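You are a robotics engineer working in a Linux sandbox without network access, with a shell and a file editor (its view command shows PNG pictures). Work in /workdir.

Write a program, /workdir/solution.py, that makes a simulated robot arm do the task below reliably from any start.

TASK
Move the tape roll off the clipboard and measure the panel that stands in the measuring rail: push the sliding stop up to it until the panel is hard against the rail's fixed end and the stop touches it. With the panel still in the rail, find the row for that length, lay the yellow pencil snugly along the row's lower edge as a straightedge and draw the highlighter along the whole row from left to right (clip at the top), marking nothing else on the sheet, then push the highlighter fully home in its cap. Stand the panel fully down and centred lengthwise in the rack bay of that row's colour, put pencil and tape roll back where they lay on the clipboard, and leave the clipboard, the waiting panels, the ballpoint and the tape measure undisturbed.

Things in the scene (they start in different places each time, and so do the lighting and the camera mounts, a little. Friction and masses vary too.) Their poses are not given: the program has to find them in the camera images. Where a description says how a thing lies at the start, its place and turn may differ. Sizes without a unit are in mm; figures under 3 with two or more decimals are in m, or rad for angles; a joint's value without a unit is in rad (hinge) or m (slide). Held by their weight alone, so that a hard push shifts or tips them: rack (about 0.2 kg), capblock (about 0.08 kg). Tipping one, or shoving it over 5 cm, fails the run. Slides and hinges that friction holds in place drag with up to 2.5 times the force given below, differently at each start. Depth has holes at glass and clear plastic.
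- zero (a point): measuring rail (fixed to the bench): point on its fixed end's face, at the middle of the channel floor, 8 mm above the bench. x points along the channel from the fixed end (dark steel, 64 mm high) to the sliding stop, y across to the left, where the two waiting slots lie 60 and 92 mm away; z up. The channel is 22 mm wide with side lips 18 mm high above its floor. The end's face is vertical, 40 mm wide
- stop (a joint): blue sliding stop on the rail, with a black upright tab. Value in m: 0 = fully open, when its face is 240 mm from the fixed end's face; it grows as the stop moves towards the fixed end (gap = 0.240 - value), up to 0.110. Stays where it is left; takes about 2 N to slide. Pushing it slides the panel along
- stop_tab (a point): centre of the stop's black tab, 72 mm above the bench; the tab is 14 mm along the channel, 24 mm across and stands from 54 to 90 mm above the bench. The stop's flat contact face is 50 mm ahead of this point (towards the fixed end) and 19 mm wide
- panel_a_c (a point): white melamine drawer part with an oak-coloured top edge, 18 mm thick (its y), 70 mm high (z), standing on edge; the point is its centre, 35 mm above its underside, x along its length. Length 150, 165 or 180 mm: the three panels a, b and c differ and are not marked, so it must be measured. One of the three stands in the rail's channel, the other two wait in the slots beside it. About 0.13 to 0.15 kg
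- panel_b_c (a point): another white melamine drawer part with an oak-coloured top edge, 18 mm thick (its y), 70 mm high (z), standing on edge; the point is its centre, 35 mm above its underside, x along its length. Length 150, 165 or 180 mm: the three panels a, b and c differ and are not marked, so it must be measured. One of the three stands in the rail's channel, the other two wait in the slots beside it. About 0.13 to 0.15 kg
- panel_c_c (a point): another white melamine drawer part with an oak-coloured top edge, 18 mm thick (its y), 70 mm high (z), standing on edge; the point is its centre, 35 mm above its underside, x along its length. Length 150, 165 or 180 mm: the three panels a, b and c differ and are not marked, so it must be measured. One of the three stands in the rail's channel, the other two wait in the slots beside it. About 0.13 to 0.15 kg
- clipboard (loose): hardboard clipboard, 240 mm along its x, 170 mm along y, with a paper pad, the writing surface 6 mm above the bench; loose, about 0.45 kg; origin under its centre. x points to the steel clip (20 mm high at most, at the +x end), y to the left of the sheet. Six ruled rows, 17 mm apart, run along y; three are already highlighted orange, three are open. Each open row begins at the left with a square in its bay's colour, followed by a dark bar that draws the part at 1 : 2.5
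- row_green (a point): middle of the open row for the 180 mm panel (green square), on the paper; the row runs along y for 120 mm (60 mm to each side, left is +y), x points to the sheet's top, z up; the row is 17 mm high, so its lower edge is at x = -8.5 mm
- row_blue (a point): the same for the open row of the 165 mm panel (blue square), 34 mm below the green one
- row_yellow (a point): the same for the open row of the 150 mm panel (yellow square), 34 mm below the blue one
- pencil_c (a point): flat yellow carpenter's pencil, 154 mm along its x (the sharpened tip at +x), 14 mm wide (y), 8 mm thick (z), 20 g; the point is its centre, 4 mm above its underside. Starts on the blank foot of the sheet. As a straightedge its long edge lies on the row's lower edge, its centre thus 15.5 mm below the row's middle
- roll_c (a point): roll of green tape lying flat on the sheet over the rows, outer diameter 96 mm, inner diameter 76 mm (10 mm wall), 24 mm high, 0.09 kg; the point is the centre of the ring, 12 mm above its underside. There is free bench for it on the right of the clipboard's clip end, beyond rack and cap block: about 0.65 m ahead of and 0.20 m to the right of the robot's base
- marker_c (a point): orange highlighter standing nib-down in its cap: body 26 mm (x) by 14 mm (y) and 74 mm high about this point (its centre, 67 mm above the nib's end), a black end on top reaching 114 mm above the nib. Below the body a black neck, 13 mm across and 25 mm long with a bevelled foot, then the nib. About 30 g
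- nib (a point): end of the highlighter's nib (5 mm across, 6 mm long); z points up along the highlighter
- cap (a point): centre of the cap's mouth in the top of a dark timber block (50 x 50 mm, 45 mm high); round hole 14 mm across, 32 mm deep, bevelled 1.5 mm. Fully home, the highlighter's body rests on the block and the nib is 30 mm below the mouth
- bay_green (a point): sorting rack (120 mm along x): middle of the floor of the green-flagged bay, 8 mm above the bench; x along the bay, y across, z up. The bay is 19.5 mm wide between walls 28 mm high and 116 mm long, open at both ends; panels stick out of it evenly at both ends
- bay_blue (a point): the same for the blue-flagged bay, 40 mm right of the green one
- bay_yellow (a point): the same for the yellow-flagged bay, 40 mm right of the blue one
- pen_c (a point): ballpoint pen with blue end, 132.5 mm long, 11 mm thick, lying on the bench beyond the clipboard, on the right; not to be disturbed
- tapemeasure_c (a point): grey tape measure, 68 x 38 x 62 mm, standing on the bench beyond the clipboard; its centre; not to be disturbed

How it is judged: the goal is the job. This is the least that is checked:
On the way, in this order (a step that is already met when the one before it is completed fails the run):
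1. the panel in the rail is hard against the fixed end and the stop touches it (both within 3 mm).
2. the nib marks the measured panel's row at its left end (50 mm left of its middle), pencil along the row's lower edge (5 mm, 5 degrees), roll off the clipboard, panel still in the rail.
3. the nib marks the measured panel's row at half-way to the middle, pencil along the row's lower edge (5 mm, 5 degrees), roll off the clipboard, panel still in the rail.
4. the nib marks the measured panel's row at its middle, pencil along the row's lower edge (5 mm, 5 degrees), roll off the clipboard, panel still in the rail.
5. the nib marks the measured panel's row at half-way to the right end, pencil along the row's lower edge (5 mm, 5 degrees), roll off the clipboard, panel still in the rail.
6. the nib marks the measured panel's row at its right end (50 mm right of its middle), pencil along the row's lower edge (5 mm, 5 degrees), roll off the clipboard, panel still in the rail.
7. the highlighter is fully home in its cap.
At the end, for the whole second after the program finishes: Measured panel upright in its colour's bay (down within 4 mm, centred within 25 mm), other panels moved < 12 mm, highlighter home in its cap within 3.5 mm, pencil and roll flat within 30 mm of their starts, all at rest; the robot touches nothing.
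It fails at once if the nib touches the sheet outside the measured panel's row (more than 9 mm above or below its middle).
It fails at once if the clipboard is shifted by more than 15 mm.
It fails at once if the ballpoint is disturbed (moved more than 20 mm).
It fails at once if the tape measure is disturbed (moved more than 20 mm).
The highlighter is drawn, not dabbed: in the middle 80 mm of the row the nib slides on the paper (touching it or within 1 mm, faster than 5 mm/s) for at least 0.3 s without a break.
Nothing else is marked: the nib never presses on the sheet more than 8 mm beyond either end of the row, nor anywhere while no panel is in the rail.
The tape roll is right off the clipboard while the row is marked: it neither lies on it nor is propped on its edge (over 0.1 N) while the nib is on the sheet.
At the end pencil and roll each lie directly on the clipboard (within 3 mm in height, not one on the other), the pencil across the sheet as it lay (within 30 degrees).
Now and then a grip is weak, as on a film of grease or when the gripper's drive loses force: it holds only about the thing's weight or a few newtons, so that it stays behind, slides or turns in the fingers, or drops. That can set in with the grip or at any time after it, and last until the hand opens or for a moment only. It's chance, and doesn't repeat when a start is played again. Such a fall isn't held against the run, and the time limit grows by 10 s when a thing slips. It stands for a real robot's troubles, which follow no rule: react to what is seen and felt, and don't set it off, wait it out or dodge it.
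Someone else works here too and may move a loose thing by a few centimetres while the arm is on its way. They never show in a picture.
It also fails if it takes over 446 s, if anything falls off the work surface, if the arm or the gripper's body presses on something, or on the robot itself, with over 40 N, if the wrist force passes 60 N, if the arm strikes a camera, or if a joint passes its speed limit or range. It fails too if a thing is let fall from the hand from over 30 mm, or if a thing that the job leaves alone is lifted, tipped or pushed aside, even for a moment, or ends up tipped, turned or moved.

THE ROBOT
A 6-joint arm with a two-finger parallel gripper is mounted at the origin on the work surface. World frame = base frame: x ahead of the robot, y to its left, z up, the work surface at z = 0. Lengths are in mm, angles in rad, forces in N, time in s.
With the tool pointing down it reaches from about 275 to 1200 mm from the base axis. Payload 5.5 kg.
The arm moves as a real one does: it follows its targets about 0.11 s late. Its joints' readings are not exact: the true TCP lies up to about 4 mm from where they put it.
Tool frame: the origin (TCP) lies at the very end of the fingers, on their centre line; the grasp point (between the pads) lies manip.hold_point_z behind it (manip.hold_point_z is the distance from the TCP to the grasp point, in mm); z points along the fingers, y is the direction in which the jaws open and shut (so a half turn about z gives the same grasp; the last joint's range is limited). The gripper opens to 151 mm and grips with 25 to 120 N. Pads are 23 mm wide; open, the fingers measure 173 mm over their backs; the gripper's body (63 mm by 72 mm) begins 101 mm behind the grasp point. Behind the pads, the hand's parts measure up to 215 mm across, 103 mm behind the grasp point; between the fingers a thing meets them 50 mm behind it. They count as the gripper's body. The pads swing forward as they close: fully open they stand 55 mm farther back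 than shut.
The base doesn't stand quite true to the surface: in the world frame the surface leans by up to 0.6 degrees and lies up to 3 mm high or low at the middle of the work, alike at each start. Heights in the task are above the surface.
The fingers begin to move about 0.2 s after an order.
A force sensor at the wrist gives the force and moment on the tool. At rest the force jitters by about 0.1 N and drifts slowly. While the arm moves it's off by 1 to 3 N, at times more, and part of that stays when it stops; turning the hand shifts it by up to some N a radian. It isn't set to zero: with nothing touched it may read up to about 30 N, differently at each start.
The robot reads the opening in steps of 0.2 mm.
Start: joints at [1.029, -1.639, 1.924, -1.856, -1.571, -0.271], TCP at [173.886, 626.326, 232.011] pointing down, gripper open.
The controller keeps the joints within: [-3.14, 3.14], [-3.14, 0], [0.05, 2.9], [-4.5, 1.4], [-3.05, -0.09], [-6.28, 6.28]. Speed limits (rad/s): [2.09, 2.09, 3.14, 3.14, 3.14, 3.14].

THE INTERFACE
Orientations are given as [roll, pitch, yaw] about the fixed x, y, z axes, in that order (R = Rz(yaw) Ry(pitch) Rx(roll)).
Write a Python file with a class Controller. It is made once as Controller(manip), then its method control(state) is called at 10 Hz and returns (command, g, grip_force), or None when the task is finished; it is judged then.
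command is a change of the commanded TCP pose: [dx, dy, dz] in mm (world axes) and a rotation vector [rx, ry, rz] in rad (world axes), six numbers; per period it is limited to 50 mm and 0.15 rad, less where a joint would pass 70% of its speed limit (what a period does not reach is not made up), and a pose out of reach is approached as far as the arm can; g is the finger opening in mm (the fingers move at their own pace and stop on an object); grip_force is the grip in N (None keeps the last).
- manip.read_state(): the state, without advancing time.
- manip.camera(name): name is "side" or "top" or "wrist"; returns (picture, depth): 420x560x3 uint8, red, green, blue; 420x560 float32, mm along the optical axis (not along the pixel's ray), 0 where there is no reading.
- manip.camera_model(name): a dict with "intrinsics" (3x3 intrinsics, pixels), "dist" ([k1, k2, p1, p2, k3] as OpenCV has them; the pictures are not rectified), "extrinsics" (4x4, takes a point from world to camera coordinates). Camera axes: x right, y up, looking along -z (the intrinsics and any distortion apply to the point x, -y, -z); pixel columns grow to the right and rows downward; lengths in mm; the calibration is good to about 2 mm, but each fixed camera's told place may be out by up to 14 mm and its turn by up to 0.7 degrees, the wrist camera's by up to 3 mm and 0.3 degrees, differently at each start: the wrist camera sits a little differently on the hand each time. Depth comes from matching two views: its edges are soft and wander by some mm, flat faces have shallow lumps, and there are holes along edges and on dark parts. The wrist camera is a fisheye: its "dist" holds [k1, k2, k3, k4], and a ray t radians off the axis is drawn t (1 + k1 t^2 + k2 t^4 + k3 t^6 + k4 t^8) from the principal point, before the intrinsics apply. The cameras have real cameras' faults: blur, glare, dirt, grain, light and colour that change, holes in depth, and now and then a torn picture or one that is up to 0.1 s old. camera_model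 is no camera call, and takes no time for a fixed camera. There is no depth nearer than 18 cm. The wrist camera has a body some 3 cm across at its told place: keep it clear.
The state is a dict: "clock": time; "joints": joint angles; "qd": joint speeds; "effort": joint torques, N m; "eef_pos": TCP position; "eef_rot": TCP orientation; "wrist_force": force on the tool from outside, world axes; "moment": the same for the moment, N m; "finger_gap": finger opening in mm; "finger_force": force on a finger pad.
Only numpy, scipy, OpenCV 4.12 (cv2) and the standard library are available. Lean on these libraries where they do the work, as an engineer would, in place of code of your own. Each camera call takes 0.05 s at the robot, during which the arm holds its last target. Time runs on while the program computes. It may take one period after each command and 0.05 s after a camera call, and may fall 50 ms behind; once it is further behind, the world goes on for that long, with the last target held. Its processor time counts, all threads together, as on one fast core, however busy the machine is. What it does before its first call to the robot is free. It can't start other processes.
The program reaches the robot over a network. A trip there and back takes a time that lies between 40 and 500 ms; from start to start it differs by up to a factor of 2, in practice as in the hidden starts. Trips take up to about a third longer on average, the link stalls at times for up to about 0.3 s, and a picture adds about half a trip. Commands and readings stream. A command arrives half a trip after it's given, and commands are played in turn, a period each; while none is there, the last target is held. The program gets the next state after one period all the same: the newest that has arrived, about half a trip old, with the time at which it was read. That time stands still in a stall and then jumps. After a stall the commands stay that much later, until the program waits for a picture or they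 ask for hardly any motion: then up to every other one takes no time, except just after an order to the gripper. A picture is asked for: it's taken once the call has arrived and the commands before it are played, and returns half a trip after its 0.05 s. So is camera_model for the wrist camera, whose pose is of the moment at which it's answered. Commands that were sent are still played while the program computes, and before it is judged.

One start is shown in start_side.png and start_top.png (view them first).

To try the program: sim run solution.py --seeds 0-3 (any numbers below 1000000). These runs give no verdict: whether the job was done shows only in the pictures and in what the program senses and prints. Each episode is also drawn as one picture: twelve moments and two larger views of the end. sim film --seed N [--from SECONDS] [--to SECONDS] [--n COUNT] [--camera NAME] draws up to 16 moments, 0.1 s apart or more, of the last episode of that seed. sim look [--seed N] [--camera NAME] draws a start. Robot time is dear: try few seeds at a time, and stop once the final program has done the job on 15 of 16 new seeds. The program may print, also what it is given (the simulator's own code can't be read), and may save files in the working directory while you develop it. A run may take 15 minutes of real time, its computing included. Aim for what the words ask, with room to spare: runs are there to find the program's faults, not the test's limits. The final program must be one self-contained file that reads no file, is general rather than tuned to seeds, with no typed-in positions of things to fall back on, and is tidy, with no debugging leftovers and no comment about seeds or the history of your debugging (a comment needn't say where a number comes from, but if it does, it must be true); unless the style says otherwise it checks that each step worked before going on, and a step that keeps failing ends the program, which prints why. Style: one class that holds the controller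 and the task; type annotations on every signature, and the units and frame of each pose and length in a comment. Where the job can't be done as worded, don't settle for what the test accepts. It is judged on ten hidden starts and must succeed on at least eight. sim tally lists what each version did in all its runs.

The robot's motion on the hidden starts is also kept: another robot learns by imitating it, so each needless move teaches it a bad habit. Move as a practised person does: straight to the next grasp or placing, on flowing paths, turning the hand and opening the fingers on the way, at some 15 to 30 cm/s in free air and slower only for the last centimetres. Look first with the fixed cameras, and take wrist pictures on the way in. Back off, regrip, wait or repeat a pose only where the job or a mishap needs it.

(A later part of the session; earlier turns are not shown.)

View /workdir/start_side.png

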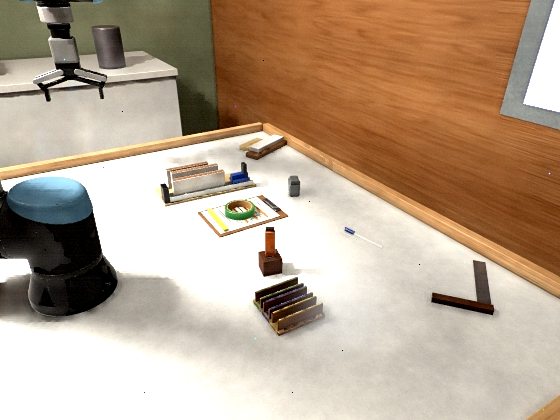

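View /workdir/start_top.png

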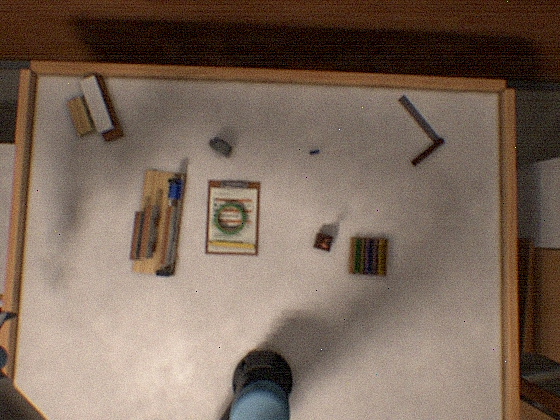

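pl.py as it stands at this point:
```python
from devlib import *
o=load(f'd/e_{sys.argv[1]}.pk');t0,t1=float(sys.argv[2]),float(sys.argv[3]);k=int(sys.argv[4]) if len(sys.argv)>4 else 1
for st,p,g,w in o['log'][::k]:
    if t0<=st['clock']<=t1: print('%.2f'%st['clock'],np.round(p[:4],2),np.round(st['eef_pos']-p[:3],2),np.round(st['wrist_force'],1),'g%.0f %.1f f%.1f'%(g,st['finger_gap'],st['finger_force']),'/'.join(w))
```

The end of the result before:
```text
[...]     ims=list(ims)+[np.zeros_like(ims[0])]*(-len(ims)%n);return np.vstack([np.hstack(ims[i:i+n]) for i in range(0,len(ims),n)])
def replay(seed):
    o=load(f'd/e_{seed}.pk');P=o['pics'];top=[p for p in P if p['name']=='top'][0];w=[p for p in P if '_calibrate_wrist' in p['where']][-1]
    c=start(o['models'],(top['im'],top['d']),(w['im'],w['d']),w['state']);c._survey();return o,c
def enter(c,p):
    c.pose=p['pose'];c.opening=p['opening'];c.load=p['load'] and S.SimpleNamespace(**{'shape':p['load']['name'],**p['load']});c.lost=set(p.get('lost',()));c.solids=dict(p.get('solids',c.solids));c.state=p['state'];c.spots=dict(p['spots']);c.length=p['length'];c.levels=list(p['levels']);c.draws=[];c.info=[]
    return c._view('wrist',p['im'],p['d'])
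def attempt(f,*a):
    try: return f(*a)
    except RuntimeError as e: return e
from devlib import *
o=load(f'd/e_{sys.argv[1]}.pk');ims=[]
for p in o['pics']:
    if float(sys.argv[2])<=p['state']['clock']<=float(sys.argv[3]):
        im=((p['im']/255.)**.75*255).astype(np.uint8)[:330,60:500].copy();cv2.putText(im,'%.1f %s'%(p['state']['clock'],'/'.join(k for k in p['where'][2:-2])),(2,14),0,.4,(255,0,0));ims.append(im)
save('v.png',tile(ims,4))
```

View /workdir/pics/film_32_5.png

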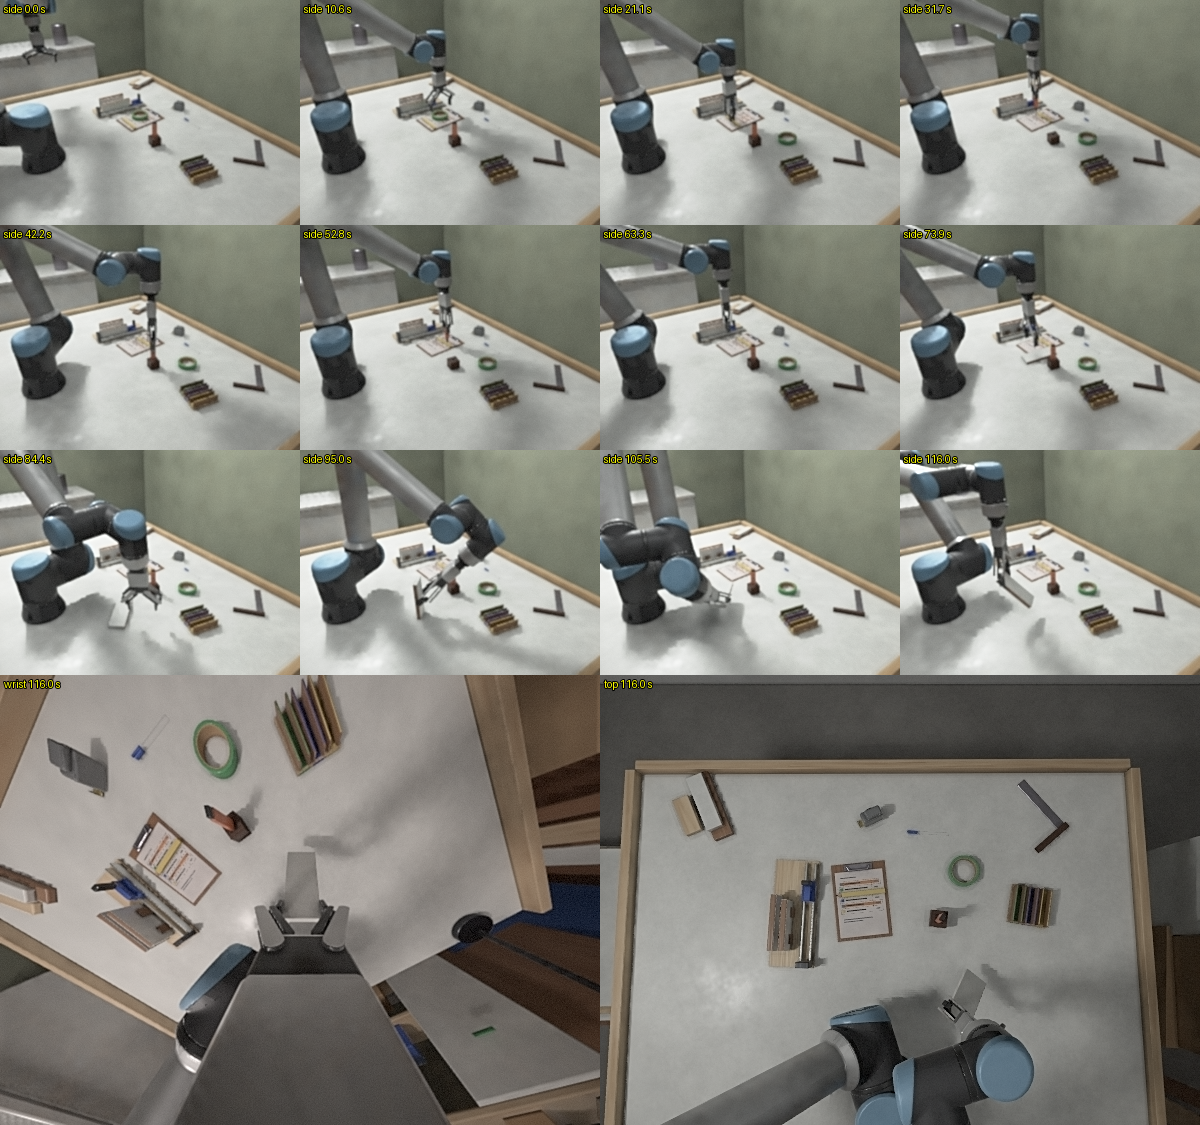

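```bash
cd /workdir && python3 pl.py 5 86 112 4 | cut -c1-190; echo; python3 pl.py 4 56 75 3 | cut -c1-190; sim film --seed 5 --from 92 --to 110 --n 16 --camera side
```

```text
86.06 [ 285.5  -215.79    8.99    0.9 ] [0.02 0.01 3.76] [ 0.4 -6.9 -0.7] g61 98.0 f0.0 _retry/_rack_panel/_recover/_right_panel/_shift/_grip/_close
86.46 [ 285.5  -215.79    8.99    0.9 ] [ 0.01  0.01 -0.01] [ 0.5 -6.9 -1. ] g61 98.0 f0.0 _retry/_rack_panel/_recover/_right_panel/_shift/_grip/_close
86.86 [ 285.49 -215.8    18.08    0.89] [ 0.01 -0.07 -8.96] [-1.4 -6.4  5.9] g61 69.1 f26.3 _retry/_rack_panel/_recover/_right_panel/_shift/_travel/_move
87.26 [ 284.91 -216.11   45.1     0.8 ] [  0.58   0.39 -31.94] [ 0.1 -7.  -2.8] g61 69.1 f27.5 _retry/_rack_panel/_recover/_right_panel/_shift/_travel/_move
87.66 [ 284.12 -216.54   68.53    0.66] [  0.95   0.44 -30.97] [-0.6 -7.  -3.7] g61 69.1 f27.5 _retry/_rack_panel/_recover/_right_panel/_shift/_travel/_move
88.06 [ 283.34 -216.97   79.36    0.53] [  0.96   0.45 -15.78] [-0.6 -6.6 -2.6] g61 69.1 f27.6 _retry/_rack_panel/_recover/_right_panel/_shift/_travel/_move
88.45 [ 282.55 -217.4    88.82    0.39] [  0.98   0.62 -12.51] [ 0.6 -5.1 -1.9] g61 69.1 f27.6 _retry/_rack_panel/_recover/_right_panel/_shift/_travel/_move
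88.85 [ 281.76 -217.83   97.51    0.26] [  0.89   0.67 -11.61] [ 1.4 -5.6 -2.4] g61 69.1 f27.6 _retry/_rack_panel/_recover/_right_panel/_shift/_travel/_move
89.26 [ 280.98 -218.26  105.28    0.13] [  0.82   0.79 -10.3 ] [ 1.3 -5.6 -2.5] g61 69.1 f27.7 _retry/_rack_panel/_recover/_right_panel/_shift/_travel/_move
89.65 [ 280.19 -218.69  111.98   -0.01] [ 0.82  0.84 -9.06] [ 2.1 -5.8 -2.3] g61 69.1 f27.7 _retry/_rack_panel/_recover/_right_panel/_shift/_travel/_move
90.05 [ 279.4  -219.12  117.5    -0.14] [ 0.87  0.78 -7.49] [ 2.8 -5.3 -2.6] g61 69.1 f27.7 _retry/_rack_panel/_recover/_right_panel/_shift/_travel/_move
90.45 [ 278.62 -219.55  121.74   -0.27] [ 0.93  0.74 -5.82] [ 2.9 -5.7 -3.3] g61 69.1 f27.7 _retry/_rack_panel/_recover/_right_panel/_shift/_travel/_move
90.86 [ 277.83 -219.98  124.63   -0.41] [ 0.95  0.67 -4.01] [ 3.  -5.7 -3.1] g61 69.1 f27.7 _retry/_rack_panel/_recover/_right_panel/_shift/_travel/_move
91.26 [ 277.04 -220.4   126.1    -0.54] [ 1.    0.62 -2.24] [ 3.4 -6.7 -3.1] g61 69.1 f27.7 _retry/_rack_panel/_recover/_right_panel/_shift/_travel/_move
91.65 [ 276.34 -220.79  121.79   -0.66] [0.94 0.56 3.92] [ 3.9 -7.  -3.4] g61 69.1 f27.7 _retry/_rack_panel/_recover/_right_panel/_shift/_travel/_move
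92.05 [ 276.27 -220.83   94.7    -0.67] [ 0.31  0.05 30.32] [ 3.7 -7.9 -3.7] g61 69.1 f27.7 _retry/_rack_panel/_recover/_right_panel/_shift/_travel/_move
92.46 [ 276.27 -220.83   86.31   -0.67] [-0.02  0.03 14.02] [ 3.6 -7.3 -4.4] g61 69.1 f27.7 _retry/_rack_panel/_recover/_right_panel/_shift/_travel/_move
92.86 [ 276.27 -220.83   86.19   -0.67] [-0.01  0.03  1.14] [ 3.7 -7.4 -4. ] g61 69.1 f27.7 _retry/_rack_panel/_recover/_right_panel/_shift/_hold
93.26 [ 276.27 -220.83   86.19   -0.67] [ 0.02  0.02 -0.06] [ 3.5 -7.3 -4.1] g61 69.1 f27.7 _retry/_rack_panel/_recover/_right_panel/_shift/_hold
93.66 [ 276.27 -220.83   85.59   -0.67] [ 0.01 -0.01  0.55] [ 3.6 -7.3 -4. ] g61 69.1 f27.7 _retry/_rack_panel/_recover/_right_panel/_shift/_feel
94.05 [ 276.27 -220.83   84.95   -0.67] [ 0.01 -0.    0.8 ] [ 3.4 -7.4 -3.9] g61 69.1 f27.7 _retry/_rack_panel/_recover/_right_panel/_shift/_feel
94.45 [ 276.27 -220.83   84.3    -0.67] [-0.02  0.01  0.8 ] [ 4.1 -7.4 -4. ] g61 69.1 f27.7 _retry/_rack_panel/_recover/_right_panel/_shift/_feel
94.86 [ 276.27 -220.83   83.57   -0.67] [0.01 0.02 0.8 ] [ 3.5 -7.6 -3.8] g61 69.1 f27.7 _retry/_rack_panel/_recover/_right_panel/_shift/_feel
95.26 [ 276.27 -220.83   83.96   -0.67] [ 0.08 -0.04 -0.06] [ 5.1 -6.9  4. ] g61 69.1 f28.2 _retry/_rack_panel/_recover/_right_panel/_shift/_release/_hold
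95.66 [ 276.27 -220.83   83.96   -0.67] [ 0.11 -0.04  0.02] [ 4.4 -6.7 -0.3] g98 69.1 f27.9 _retry/_rack_panel/_recover/_right_panel/_shift/_release/_open
96.05 [ 276.27 -220.83   92.68   -0.67] [-0.   -0.01 -8.74] [ 4.  -7.3 -2.2] g98 97.3 f0.0 _retry/_rack_panel/_recover/_right_panel/_shift/_grip/_travel/_move
96.46 [ 276.26 -220.84  173.59   -0.67] [ -0.1    0.13 -86.93] [ 4.1 -7.6 -3.6] g46 98.0 f0.0 _retry/_rack_panel/_recover/_right_panel/_shift/_grip/_travel/_move
96.86 [ 276.16 -221.35  205.08   -0.58] [  0.24   0.4  -57.12] [ 3.6 -6.1 -3.1] g46 69.1 f30.3 _retry/_rack_panel/_recover/_right_panel/_shift/_grip/_travel/_move
97.25 [ 276.   -222.1   205.08   -0.45] [ 0.37  0.64 -1.3 ] [ 3.4 -7.4 -2.6] g46 69.1 f30.3 _retry/_rack_panel/_recover/_right_panel/_shift/_grip/_travel/_move
97.66 [ 275.85 -222.85  205.08   -0.31] [ 0.22  1.   -0.1 ] [ 3.5 -6.7 -3.5] g46 69.1 f30.3 _retry/_rack_panel/_recover/_right_panel/_shift/_grip/_travel/_move
98.06 [ 275.69 -223.6   205.07   -0.18] [ 0.19  1.03 -0.09] [ 3.8 -6.9 -3.5] g46 69.1 f30.3 _retry/_rack_panel/_recover/_right_panel/_shift/_grip/_travel/_move
98.46 [ 275.54 -224.35  205.07   -0.05] [ 0.14  1.07 -0.09] [ 3.6 -6.1 -3.6] g46 69.1 f30.3 _retry/_rack_panel/_recover/_right_panel/_shift/_grip/_travel/_move
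98.86 [ 275.38 -225.09  205.07    0.09] [ 0.12  1.13 -0.12] [ 3.3 -6.1 -2.9] g46 69.1 f30.3 _retry/_rack_panel/_recover/_right_panel/_shift/_grip/_travel/_move
99.26 [ 275.23 -225.84  205.06    0.22] [ 0.06  1.19 -0.15] [ 3.  -5.3 -3. ] g46 69.1 f30.3 _retry/_rack_panel/_recover/_right_panel/_shift/_grip/_travel/_move
99.65 [ 275.07 -226.59  205.06    0.36] [ 0.05  1.21 -0.18] [ 1.8 -5.5 -2.4] g46 69.1 f30.3 _retry/_rack_panel/_recover/_right_panel/_shift/_grip/_travel/_move
100.05 [ 274.92 -227.34  205.06    0.49] [ 0.02  1.19 -0.3 ] [ 1.7 -5.5 -2.6] g46 69.1 f30.3 _retry/_rack_panel/_recover/_right_panel/_shift/_grip/_travel/_move
100.45 [ 274.76 -228.09  205.05    0.62] [ 0.1   1.15 -0.29] [ 0.9 -5.5 -2.2] g46 69.1 f30.3 _retry/_rack_panel/_recover/_right_panel/_shift/_grip/_travel/_move
100.86 [ 274.61 -228.84  205.05    0.76] [ 0.15  1.06 -0.18] [ 0.4 -6.  -2.4] g46 69.1 f30.4 _retry/_rack_panel/_recover/_right_panel/_shift/_grip/_travel/_move
101.26 [ 274.47 -229.53  199.93    0.88] [0.15 0.94 5.02] [ 0.9 -6.5 -2.5] g46 69.1 f30.4 _retry/_rack_panel/_recover/_right_panel/_shift/_grip/_travel/_move
101.65 [ 274.45 -229.62  147.32    0.9 ] [ 0.01  0.18 56.48] [ 0.3 -6.6 -2. ] g46 69.1 f30.4 _retry/_rack_panel/_recover/_right_panel/_shift/_grip/_travel/_move
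102.05 [ 274.45 -229.62  101.42    0.9 ] [-0.05 -0.25 63.15] [ 0.4 -6.2 -2.8] g46 69.1 f30.4 _retry/_rack_panel/_recover/_right_panel/_shift/_grip/_travel/_move
102.45 [ 274.45 -229.62   85.26    0.9 ] [-0.01  0.06 25.22] [ 0.2 -6.7 -2.4] g46 69.1 f30.4 _retry/_rack_panel/_recover/_right_panel/_shift/_grip/_travel/_move
102.86 [ 274.45 -229.62   80.89    0.9 ] [-0.02 -0.02  8.37] [-0.1 -6.6 -2.1] g9 69.1 f30.4 _retry/_rack_panel/_recover/_right_panel/_shift/_grip/_close
103.26 [ 274.45 -229.62   80.89    0.9 ] [-0.03  0.02  0.05] [-0.3 -6.7 -2.4] g46 69.1 f30.4 _retry/_rack_panel/_recover/_right_panel/_shift/_grip/_close/_open
103.66 [ 274.45 -229.62   80.89    0.9 ] [-0.03 -0.03 -0.05] [-0.1 -6.6 -2.4] g46 69.1 f30.4 _retry/_rack_panel/_recover/_right_panel/_shift/_grip/_close/_open
104.06 [ 274.45 -229.62   80.89    0.9 ] [-0.01 -0.01 -0.06] [-0.2 -6.8 -2.5] g46 69.1 f30.4 _retry/_rack_panel/_recover/_right_panel/_shift/_grip/_close/_open
104.46 [ 274.45 -229.62   80.89    0.9 ] [-0.01 -0.   -0.05] [-0.2 -6.7 -2.4] g46 69.1 f30.4 _retry/_rack_panel/_recover/_right_panel/_shift/_grip/_close/_open
104.86 [ 274.45 -229.62   80.89    0.9 ] [-0.02 -0.   -0.06] [-0.2 -6.6 -2.4] g46 69.1 f30.4 _retry/_rack_panel/_recover/_right_panel/_shift/_grip/_close/_open
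105.26 [ 274.45 -229.62   80.89    0.9 ] [-0.03  0.01 -0.06] [-0.  -6.7 -2.3] g46 69.1 f30.4 _retry/_rack_panel/_recover/_right_panel/_shift/_grip/_close/_open
105.65 [ 274.45 -229.62  103.22    0.9 ] [ -0.01   0.   -22.39] [-0.2 -6.7 -2.5] g40 69.1 f30.4 _retry/_rack_panel/_recover/_travel/_move
106.05 [ 274.23 -229.38  190.72    0.89] [   0.23   -0.05 -101.17] [-0.4 -6.4 -4.4] g40 69.1 f30.4 _retry/_rack_panel/_recover/_travel/_move
106.45 [ 271.13 -225.97  204.9     0.74] [  3.19  -4.01 -38.5 ] [ 1.  -7.4 -1.6] g40 69.1 f30.3 _retry/_rack_panel/_recover/_travel/_move
106.85 [ 267.49 -221.96  204.05    0.58] [ 4.64 -5.2   0.91] [ 0.5 -6.9 -2.5] g40 69.1 f30.3 _retry/_rack_panel/_recover/_travel/_move
107.25 [ 263.85 -217.96  203.15    0.41] [ 4.67 -5.09  1.16] [ 1.1 -6.5 -2.5] g40 69.1 f30.3 _retry/_rack_panel/_recover/_travel/_move
107.66 [ 260.21 -213.95  202.22    0.24] [ 4.6  -5.02  1.14] [ 0.5 -5.6 -1.8] g40 69.1 f30.3 _retry/_rack_panel/_recover/_travel/_move
108.06 [ 256.57 -209.95  201.27    0.07] [ 4.61 -5.03  1.12] [ 0.6 -5.4 -2. ] g40 69.1 f30.3 _retry/_rack_panel/_recover/_travel/_move
108.46 [ 252.93 -205.94  200.28   -0.1 ] [ 4.59 -5.02  1.09] [ 0.7 -6.3 -2.2] g40 69.1 f30.3 _retry/_rack_panel/_recover/_travel/_move
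108.86 [ 249.29 -201.94  198.82   -0.26] [ 4.51 -4.97  1.49] [ 1.4 -5.7 -2.2] g40 69.1 f30.3 _retry/_rack_panel/_recover/_travel/_move
109.26 [ 245.65 -197.93  197.12   -0.43] [ 4.49 -4.88  1.91] [ 1.8 -6.2 -2.2] g40 69.1 f30.3 _retry/_rack_panel/_recover/_travel/_move
109.66 [ 242.   -193.93  184.59   -0.6 ] [ 4.53 -4.84 12.77] [ 2.2 -6.1 -2.7] g40 69.1 f30.3 _retry/_rack_panel/_recover/_travel/_move
110.05 [ 240.39 -192.15  170.     -0.67] [ 2.7  -2.9  21.34] [ 3.  -6.3 -2.3] g40 69.1 f30.3 _retry/_rack_panel/_recover/_travel/_move
110.46 [ 240.39 -192.15  170.     -0.67] [0.08 0.1  0.71] [ 2.9 -6.6 -2.6] g40 69.1 f30.3 _retry/_rack_panel/_recover/_travel/_move

56.12 [375.61  91.43  86.61  -0.18] [-2.42 -0.02  3.99] [-4.3  1.9 -1.9] g98 98.0 f0.0 _retry/_rack_panel/_recover/_shift/_grip/_travel/_move
57.23 [403.31  85.91  42.77  -0.18] [-30.05   6.01  47.25] [-4.8  1.3 -1.5] g98 98.0 f0.0 _retry/_rack_panel/_recover/_shift/_grip/_travel/_move
57.53 [409.57  84.66  19.19  -0.18] [-22.92   4.61  52.41] [-4.9  1.9 -0.9] g98 98.0 f0.0 _retry/_rack_panel/_recover/_shift/_grip/_travel/_move
57.83 [409.57  84.66   7.55  -0.18] [-1.66  0.32 21.98] [-3.8  1.3 -3. ] g98 98.0 f0.0 _retry/_rack_panel/_recover/_shift/_grip/_travel/_move
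58.13 [409.57  84.66   3.35  -0.18] [ 0.02  0.02 10.84] [-5.1  1.5 -1.6] g98 98.0 f0.0 _retry/_rack_panel/_recover/_shift/_grip/_travel/_move
58.43 [409.57  84.66   3.35  -0.18] [-0.04  0.02  1.46] [-4.5  1.3 -1.8] g61 98.0 f0.0 _retry/_rack_panel/_recover/_shift/_grip/_close
58.73 [409.57  84.66   3.35  -0.18] [ 0.04 -0.01  0.05] [-4.5  1.7 -1.6] g61 95.4 f0.0 _retry/_rack_panel/_recover/_shift/_grip/_close
59.03 [409.57  84.66   7.35  -0.18] [ 0.14 -0.02 -3.84] [-7.2  2.   4.3] g61 69.3 f25.9 _retry/_rack_panel/_recover/_shift/_travel/_move
59.33 [404.32  69.33  34.31  -0.05] [  5.2   15.4  -30.63] [-4.9  2.2 -2.1] g61 69.8 f6.0 _retry/_rack_panel/_recover/_shift/_travel/_move
59.63 [389.89  27.18  46.9    0.29] [ 18.64  55.03 -31.36] [-3.4  3.7 -2. ] g61 69.8 f3.2 _retry/_rack_panel/_recover/_shift/_travel/_move
59.93 [385.55  14.51  47.23   0.4 ] [13.69 38.72 -4.37] [-4.7  0.3 -1.1] g61 60.9 f0.0 _retry/_rack_panel/_recover/_shift/_travel/_move/_mind_load
60.23 [383.56  18.04  72.01   0.39] [  4.     1.97 -24.86] [-5.8  0.5 -1.4] g40 60.9 f0.0 _retry/_rack_panel/_recover/_travel/_move
60.53 [368.63  44.49 134.13   0.33] [ 16.64 -29.64 -82.3 ] [-5.7  1.1 -1.7] g40 60.9 f0.0 _retry/_rack_panel/_recover/_travel/_move
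60.83 [358.97  61.6  169.48   0.3 ] [ 19.94 -35.   -74.4 ] [-4.5  1.3 -2.9] g40 42.8 f0.0 _retry/_rack_panel/_recover/_travel/_move
61.13 [358.83  61.85 170.     0.29] [  4.99  -7.99 -15.98] [-5.5  1.5 -0.7] g40 39.9 f0.0 _retry/_rack_panel/_recover/_look/_hold
62.60 [360.7   65.73 155.45   0.21] [-1.83 -3.86 14.58] [-5.   0.9 -1.6] g98 39.9 f0.0 _retry/_rack_panel/_recover/_travel/_move
62.90 [367.7   80.26 100.91  -0.09] [ -8.54 -18.09  67.81] [-5.2  1.  -1.6] g98 39.9 f0.0 _retry/_rack_panel/_recover/_travel/_move
63.20 [369.1   83.16  90.    -0.15] [ -4.96 -11.68  43.43] [-4.3  1.3  0. ] g98 75.5 f0.0 _retry/_rack_panel/_recover/_look/_hold
63.50 [371.63  82.86  86.7   -0.15] [-3.25 -0.46  6.19] [-5.   1.6 -1.6] g98 98.0 f0.0 _retry/_rack_panel/_recover/_shift/_grip/_travel/_move
64.57 [401.54  79.23  43.61  -0.15] [-32.4    3.93  46.43] [-4.7  1.2 -1.4] g98 98.0 f0.0 _retry/_rack_panel/_recover/_shift/_grip/_travel/_move
64.87 [408.68  78.37  19.5   -0.15] [-25.27   3.02  52.63] [-4.5  2.3 -0.7] g98 98.0 f0.0 _retry/_rack_panel/_recover/_shift/_grip/_travel/_move
65.17 [408.68  78.37   7.82  -0.15] [-2.11  0.24 23.08] [-4.6  1.5 -1.8] g98 98.0 f0.0 _retry/_rack_panel/_recover/_shift/_grip/_travel/_move
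65.47 [408.68  78.37   3.4   -0.15] [-0.01  0.03 11.42] [-5.   1.7 -1.6] g98 98.0 f0.0 _retry/_rack_panel/_recover/_shift/_grip/_travel/_move
65.77 [408.68  78.37   3.4   -0.15] [-0.06  0.03  1.69] [-5.   1.7 -1.2] g61 98.0 f0.0 _retry/_rack_panel/_recover/_shift/_grip/_close
66.07 [408.68  78.37   3.4   -0.15] [-0.01 -0.    0.01] [-4.9  1.7 -1.6] g61 95.4 f0.0 _retry/_rack_panel/_recover/_shift/_grip/_close
66.37 [408.68  78.37   7.4   -0.15] [ 0.18 -0.01 -3.8 ] [-7.   2.5  4.6] g61 69.3 f25.9 _retry/_rack_panel/_recover/_shift/_travel/_move
66.67 [403.36  63.14  34.59  -0.02] [  5.33  15.27 -30.81] [-4.8  1.7 -3.4] g61 69.1 f27.8 _retry/_rack_panel/_recover/_shift/_travel/_move
66.97 [388.77  21.43  46.83   0.33] [ 18.71  54.49 -31.27] [-4.5  1.4 -4.5] g61 69.1 f27.8 _retry/_rack_panel/_recover/_shift/_travel/_move
67.27 [373.75 -21.53  46.7    0.69] [24.34 68.77 -3.77] [-4.8  1.4 -2.8] g61 69.1 f27.8 _retry/_rack_panel/_recover/_shift/_travel/_move
67.57 [358.73 -64.48  46.57   1.05] [24.22 69.14  0.13] [-6.4  1.4 -4. ] g61 69.1 f27.8 _retry/_rack_panel/_recover/_shift/_travel/_move
67.87 [348.66 -93.27  36.59   1.29] [19.26 55.    9.97] [-5.2  0.  -3.5] g61 69.1 f27.8 _retry/_rack_panel/_recover/_shift/_travel/_move
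68.17 [348.15 -94.74  12.23   1.31] [ 5.58 15.68 32.71] [-5.9 -0.8 -3.6] g61 69.1 f27.8 _retry/_rack_panel/_recover/_shift/_travel/_move
68.47 [348.15 -94.74   2.51   1.31] [ 0.12  0.31 23.45] [-5.4 -1.3 -2.9] g61 69.1 f27.8 _retry/_rack_panel/_recover/_shift/_travel/_move
68.77 [348.15 -94.74   0.48   1.31] [-0.2   0.18  7.09] [-4.9 -0.4 -3.3] g61 69.1 f27.8 _retry/_rack_panel/_recover/_shift/_travel/_move
69.07 [348.15 -94.74   0.48   1.31] [-0.1   0.11  0.54] [-5.1  0.5 -0.2] g61 69.1 f28.0 _retry/_rack_panel/_recover/_shift/_hold
69.37 [348.15 -94.74   0.48   1.31] [-0.02  0.07 -0.  ] [-5.1  0.7 -0.4] g61 69.1 f28.0 _retry/_rack_panel/_recover/_shift/_hold
69.67 [348.15 -94.74   0.28   1.31] [-0.01  0.05  0.21] [-5.   0.8 -0.1] g61 69.1 f28.0 _retry/_rack_panel/_recover/_shift/_feel
69.97 [348.15 -94.74  -0.31   1.31] [-0.01  0.    0.8 ] [-5.2  0.7 -0.3] g61 69.1 f28.0 _retry/_rack_panel/_recover/_shift/_feel
70.27 [348.15 -94.74  -0.73   1.31] [0.03 0.04 0.79] [-5.2  0.7 -0.3] g61 69.1 f28.1 _retry/_rack_panel/_recover/_shift/_feel
70.57 [348.15 -94.74  -1.17   1.31] [0.03 0.04 0.8 ] [-5.1  0.8 -0.3] g61 69.1 f28.1 _retry/_rack_panel/_recover/_shift/_feel
70.87 [348.15 -94.74  -1.69   1.31] [0.05 0.03 0.78] [-4.5  0.9 -0.3] g61 69.1 f28.0 _retry/_rack_panel/_recover/_shift/_feel
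71.17 [348.15 -94.74  -2.09   1.31] [0.06 0.03 0.8 ] [-4.6  0.5 -0.2] g61 69.1 f28.1 _retry/_rack_panel/_recover/_shift/_feel
71.47 [348.15 -94.74  -1.45   1.31] [ 0.19 -0.18 -0.08] [-8.5  4.1 12.4] g98 69.1 f29.1 _retry/_rack_panel/_recover/_shift/_release/_open
71.77 [348.15 -94.74  -1.45   1.31] [ 0.24 -0.2   0.04] [-4.6 -0.7 -0.2] g98 69.1 f28.1 _retry/_rack_panel/_recover/_shift/_release/_open
72.07 [348.15 -94.74   0.55   1.31] [ 0.04 -0.05 -1.93] [-5.2 -0.6 -1. ] g98 76.7 f0.0 _retry/_rack_panel/_recover/_right_panel/_travel/_move
72.37 [ 366.68 -107.55   23.81    1.31] [-18.53  12.82 -25.25] [-5.1 -0.4 -1. ] g100 98.0 f0.0 _retry/_rack_panel/_recover/_right_panel/_travel/_move
72.67 [ 423.79 -147.04   44.91    1.31] [-75.04  51.96 -41.18] [-5.  -0.2 -2. ] g100 98.0 f0.0 _retry/_rack_panel/_recover/_right_panel/_travel/_move
72.97 [ 480.4  -186.19   64.46    1.31] [-104.39   72.18  -36.84] [-4.8 -1.2 -1.5] g100 99.9 f0.0 _retry/_rack_panel/_recover/_right_panel/_travel/_move
73.27 [ 496.43 -197.27   70.      1.31] [-62.76  43.33 -21.33] [-4.6  0.1 -1.7] g100 99.9 f0.0 _retry/_rack_panel/_recover/_right_panel/_travel/_move
73.57 [ 496.43 -197.27   70.      1.31] [-11.03   7.55  -3.63] [-3.6 -0.9 -1.2] g100 99.9 f0.0 _retry/_rack_panel/_recover/_right_panel/_look/_hold
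74.68 [ 482.98 -187.01   67.49    1.31] [ 13.5  -10.23   2.54] [-5.2 -0.5 -1.5] g98 99.9 f0.0 _retry/_rack_panel/_recover/_right_panel/_shift/_grip/_travel/_move
74.98 [ 456.07 -166.5    62.46    1.31] [ 37.35 -28.38   7.  ] [-5.  -0.3 -2.1] g98 98.2 f0.0 _retry/_rack_panel/_recover/_right_panel/_shift/_grip/_travel/_move
picture: /workdir/pics/part_0_5.png
```

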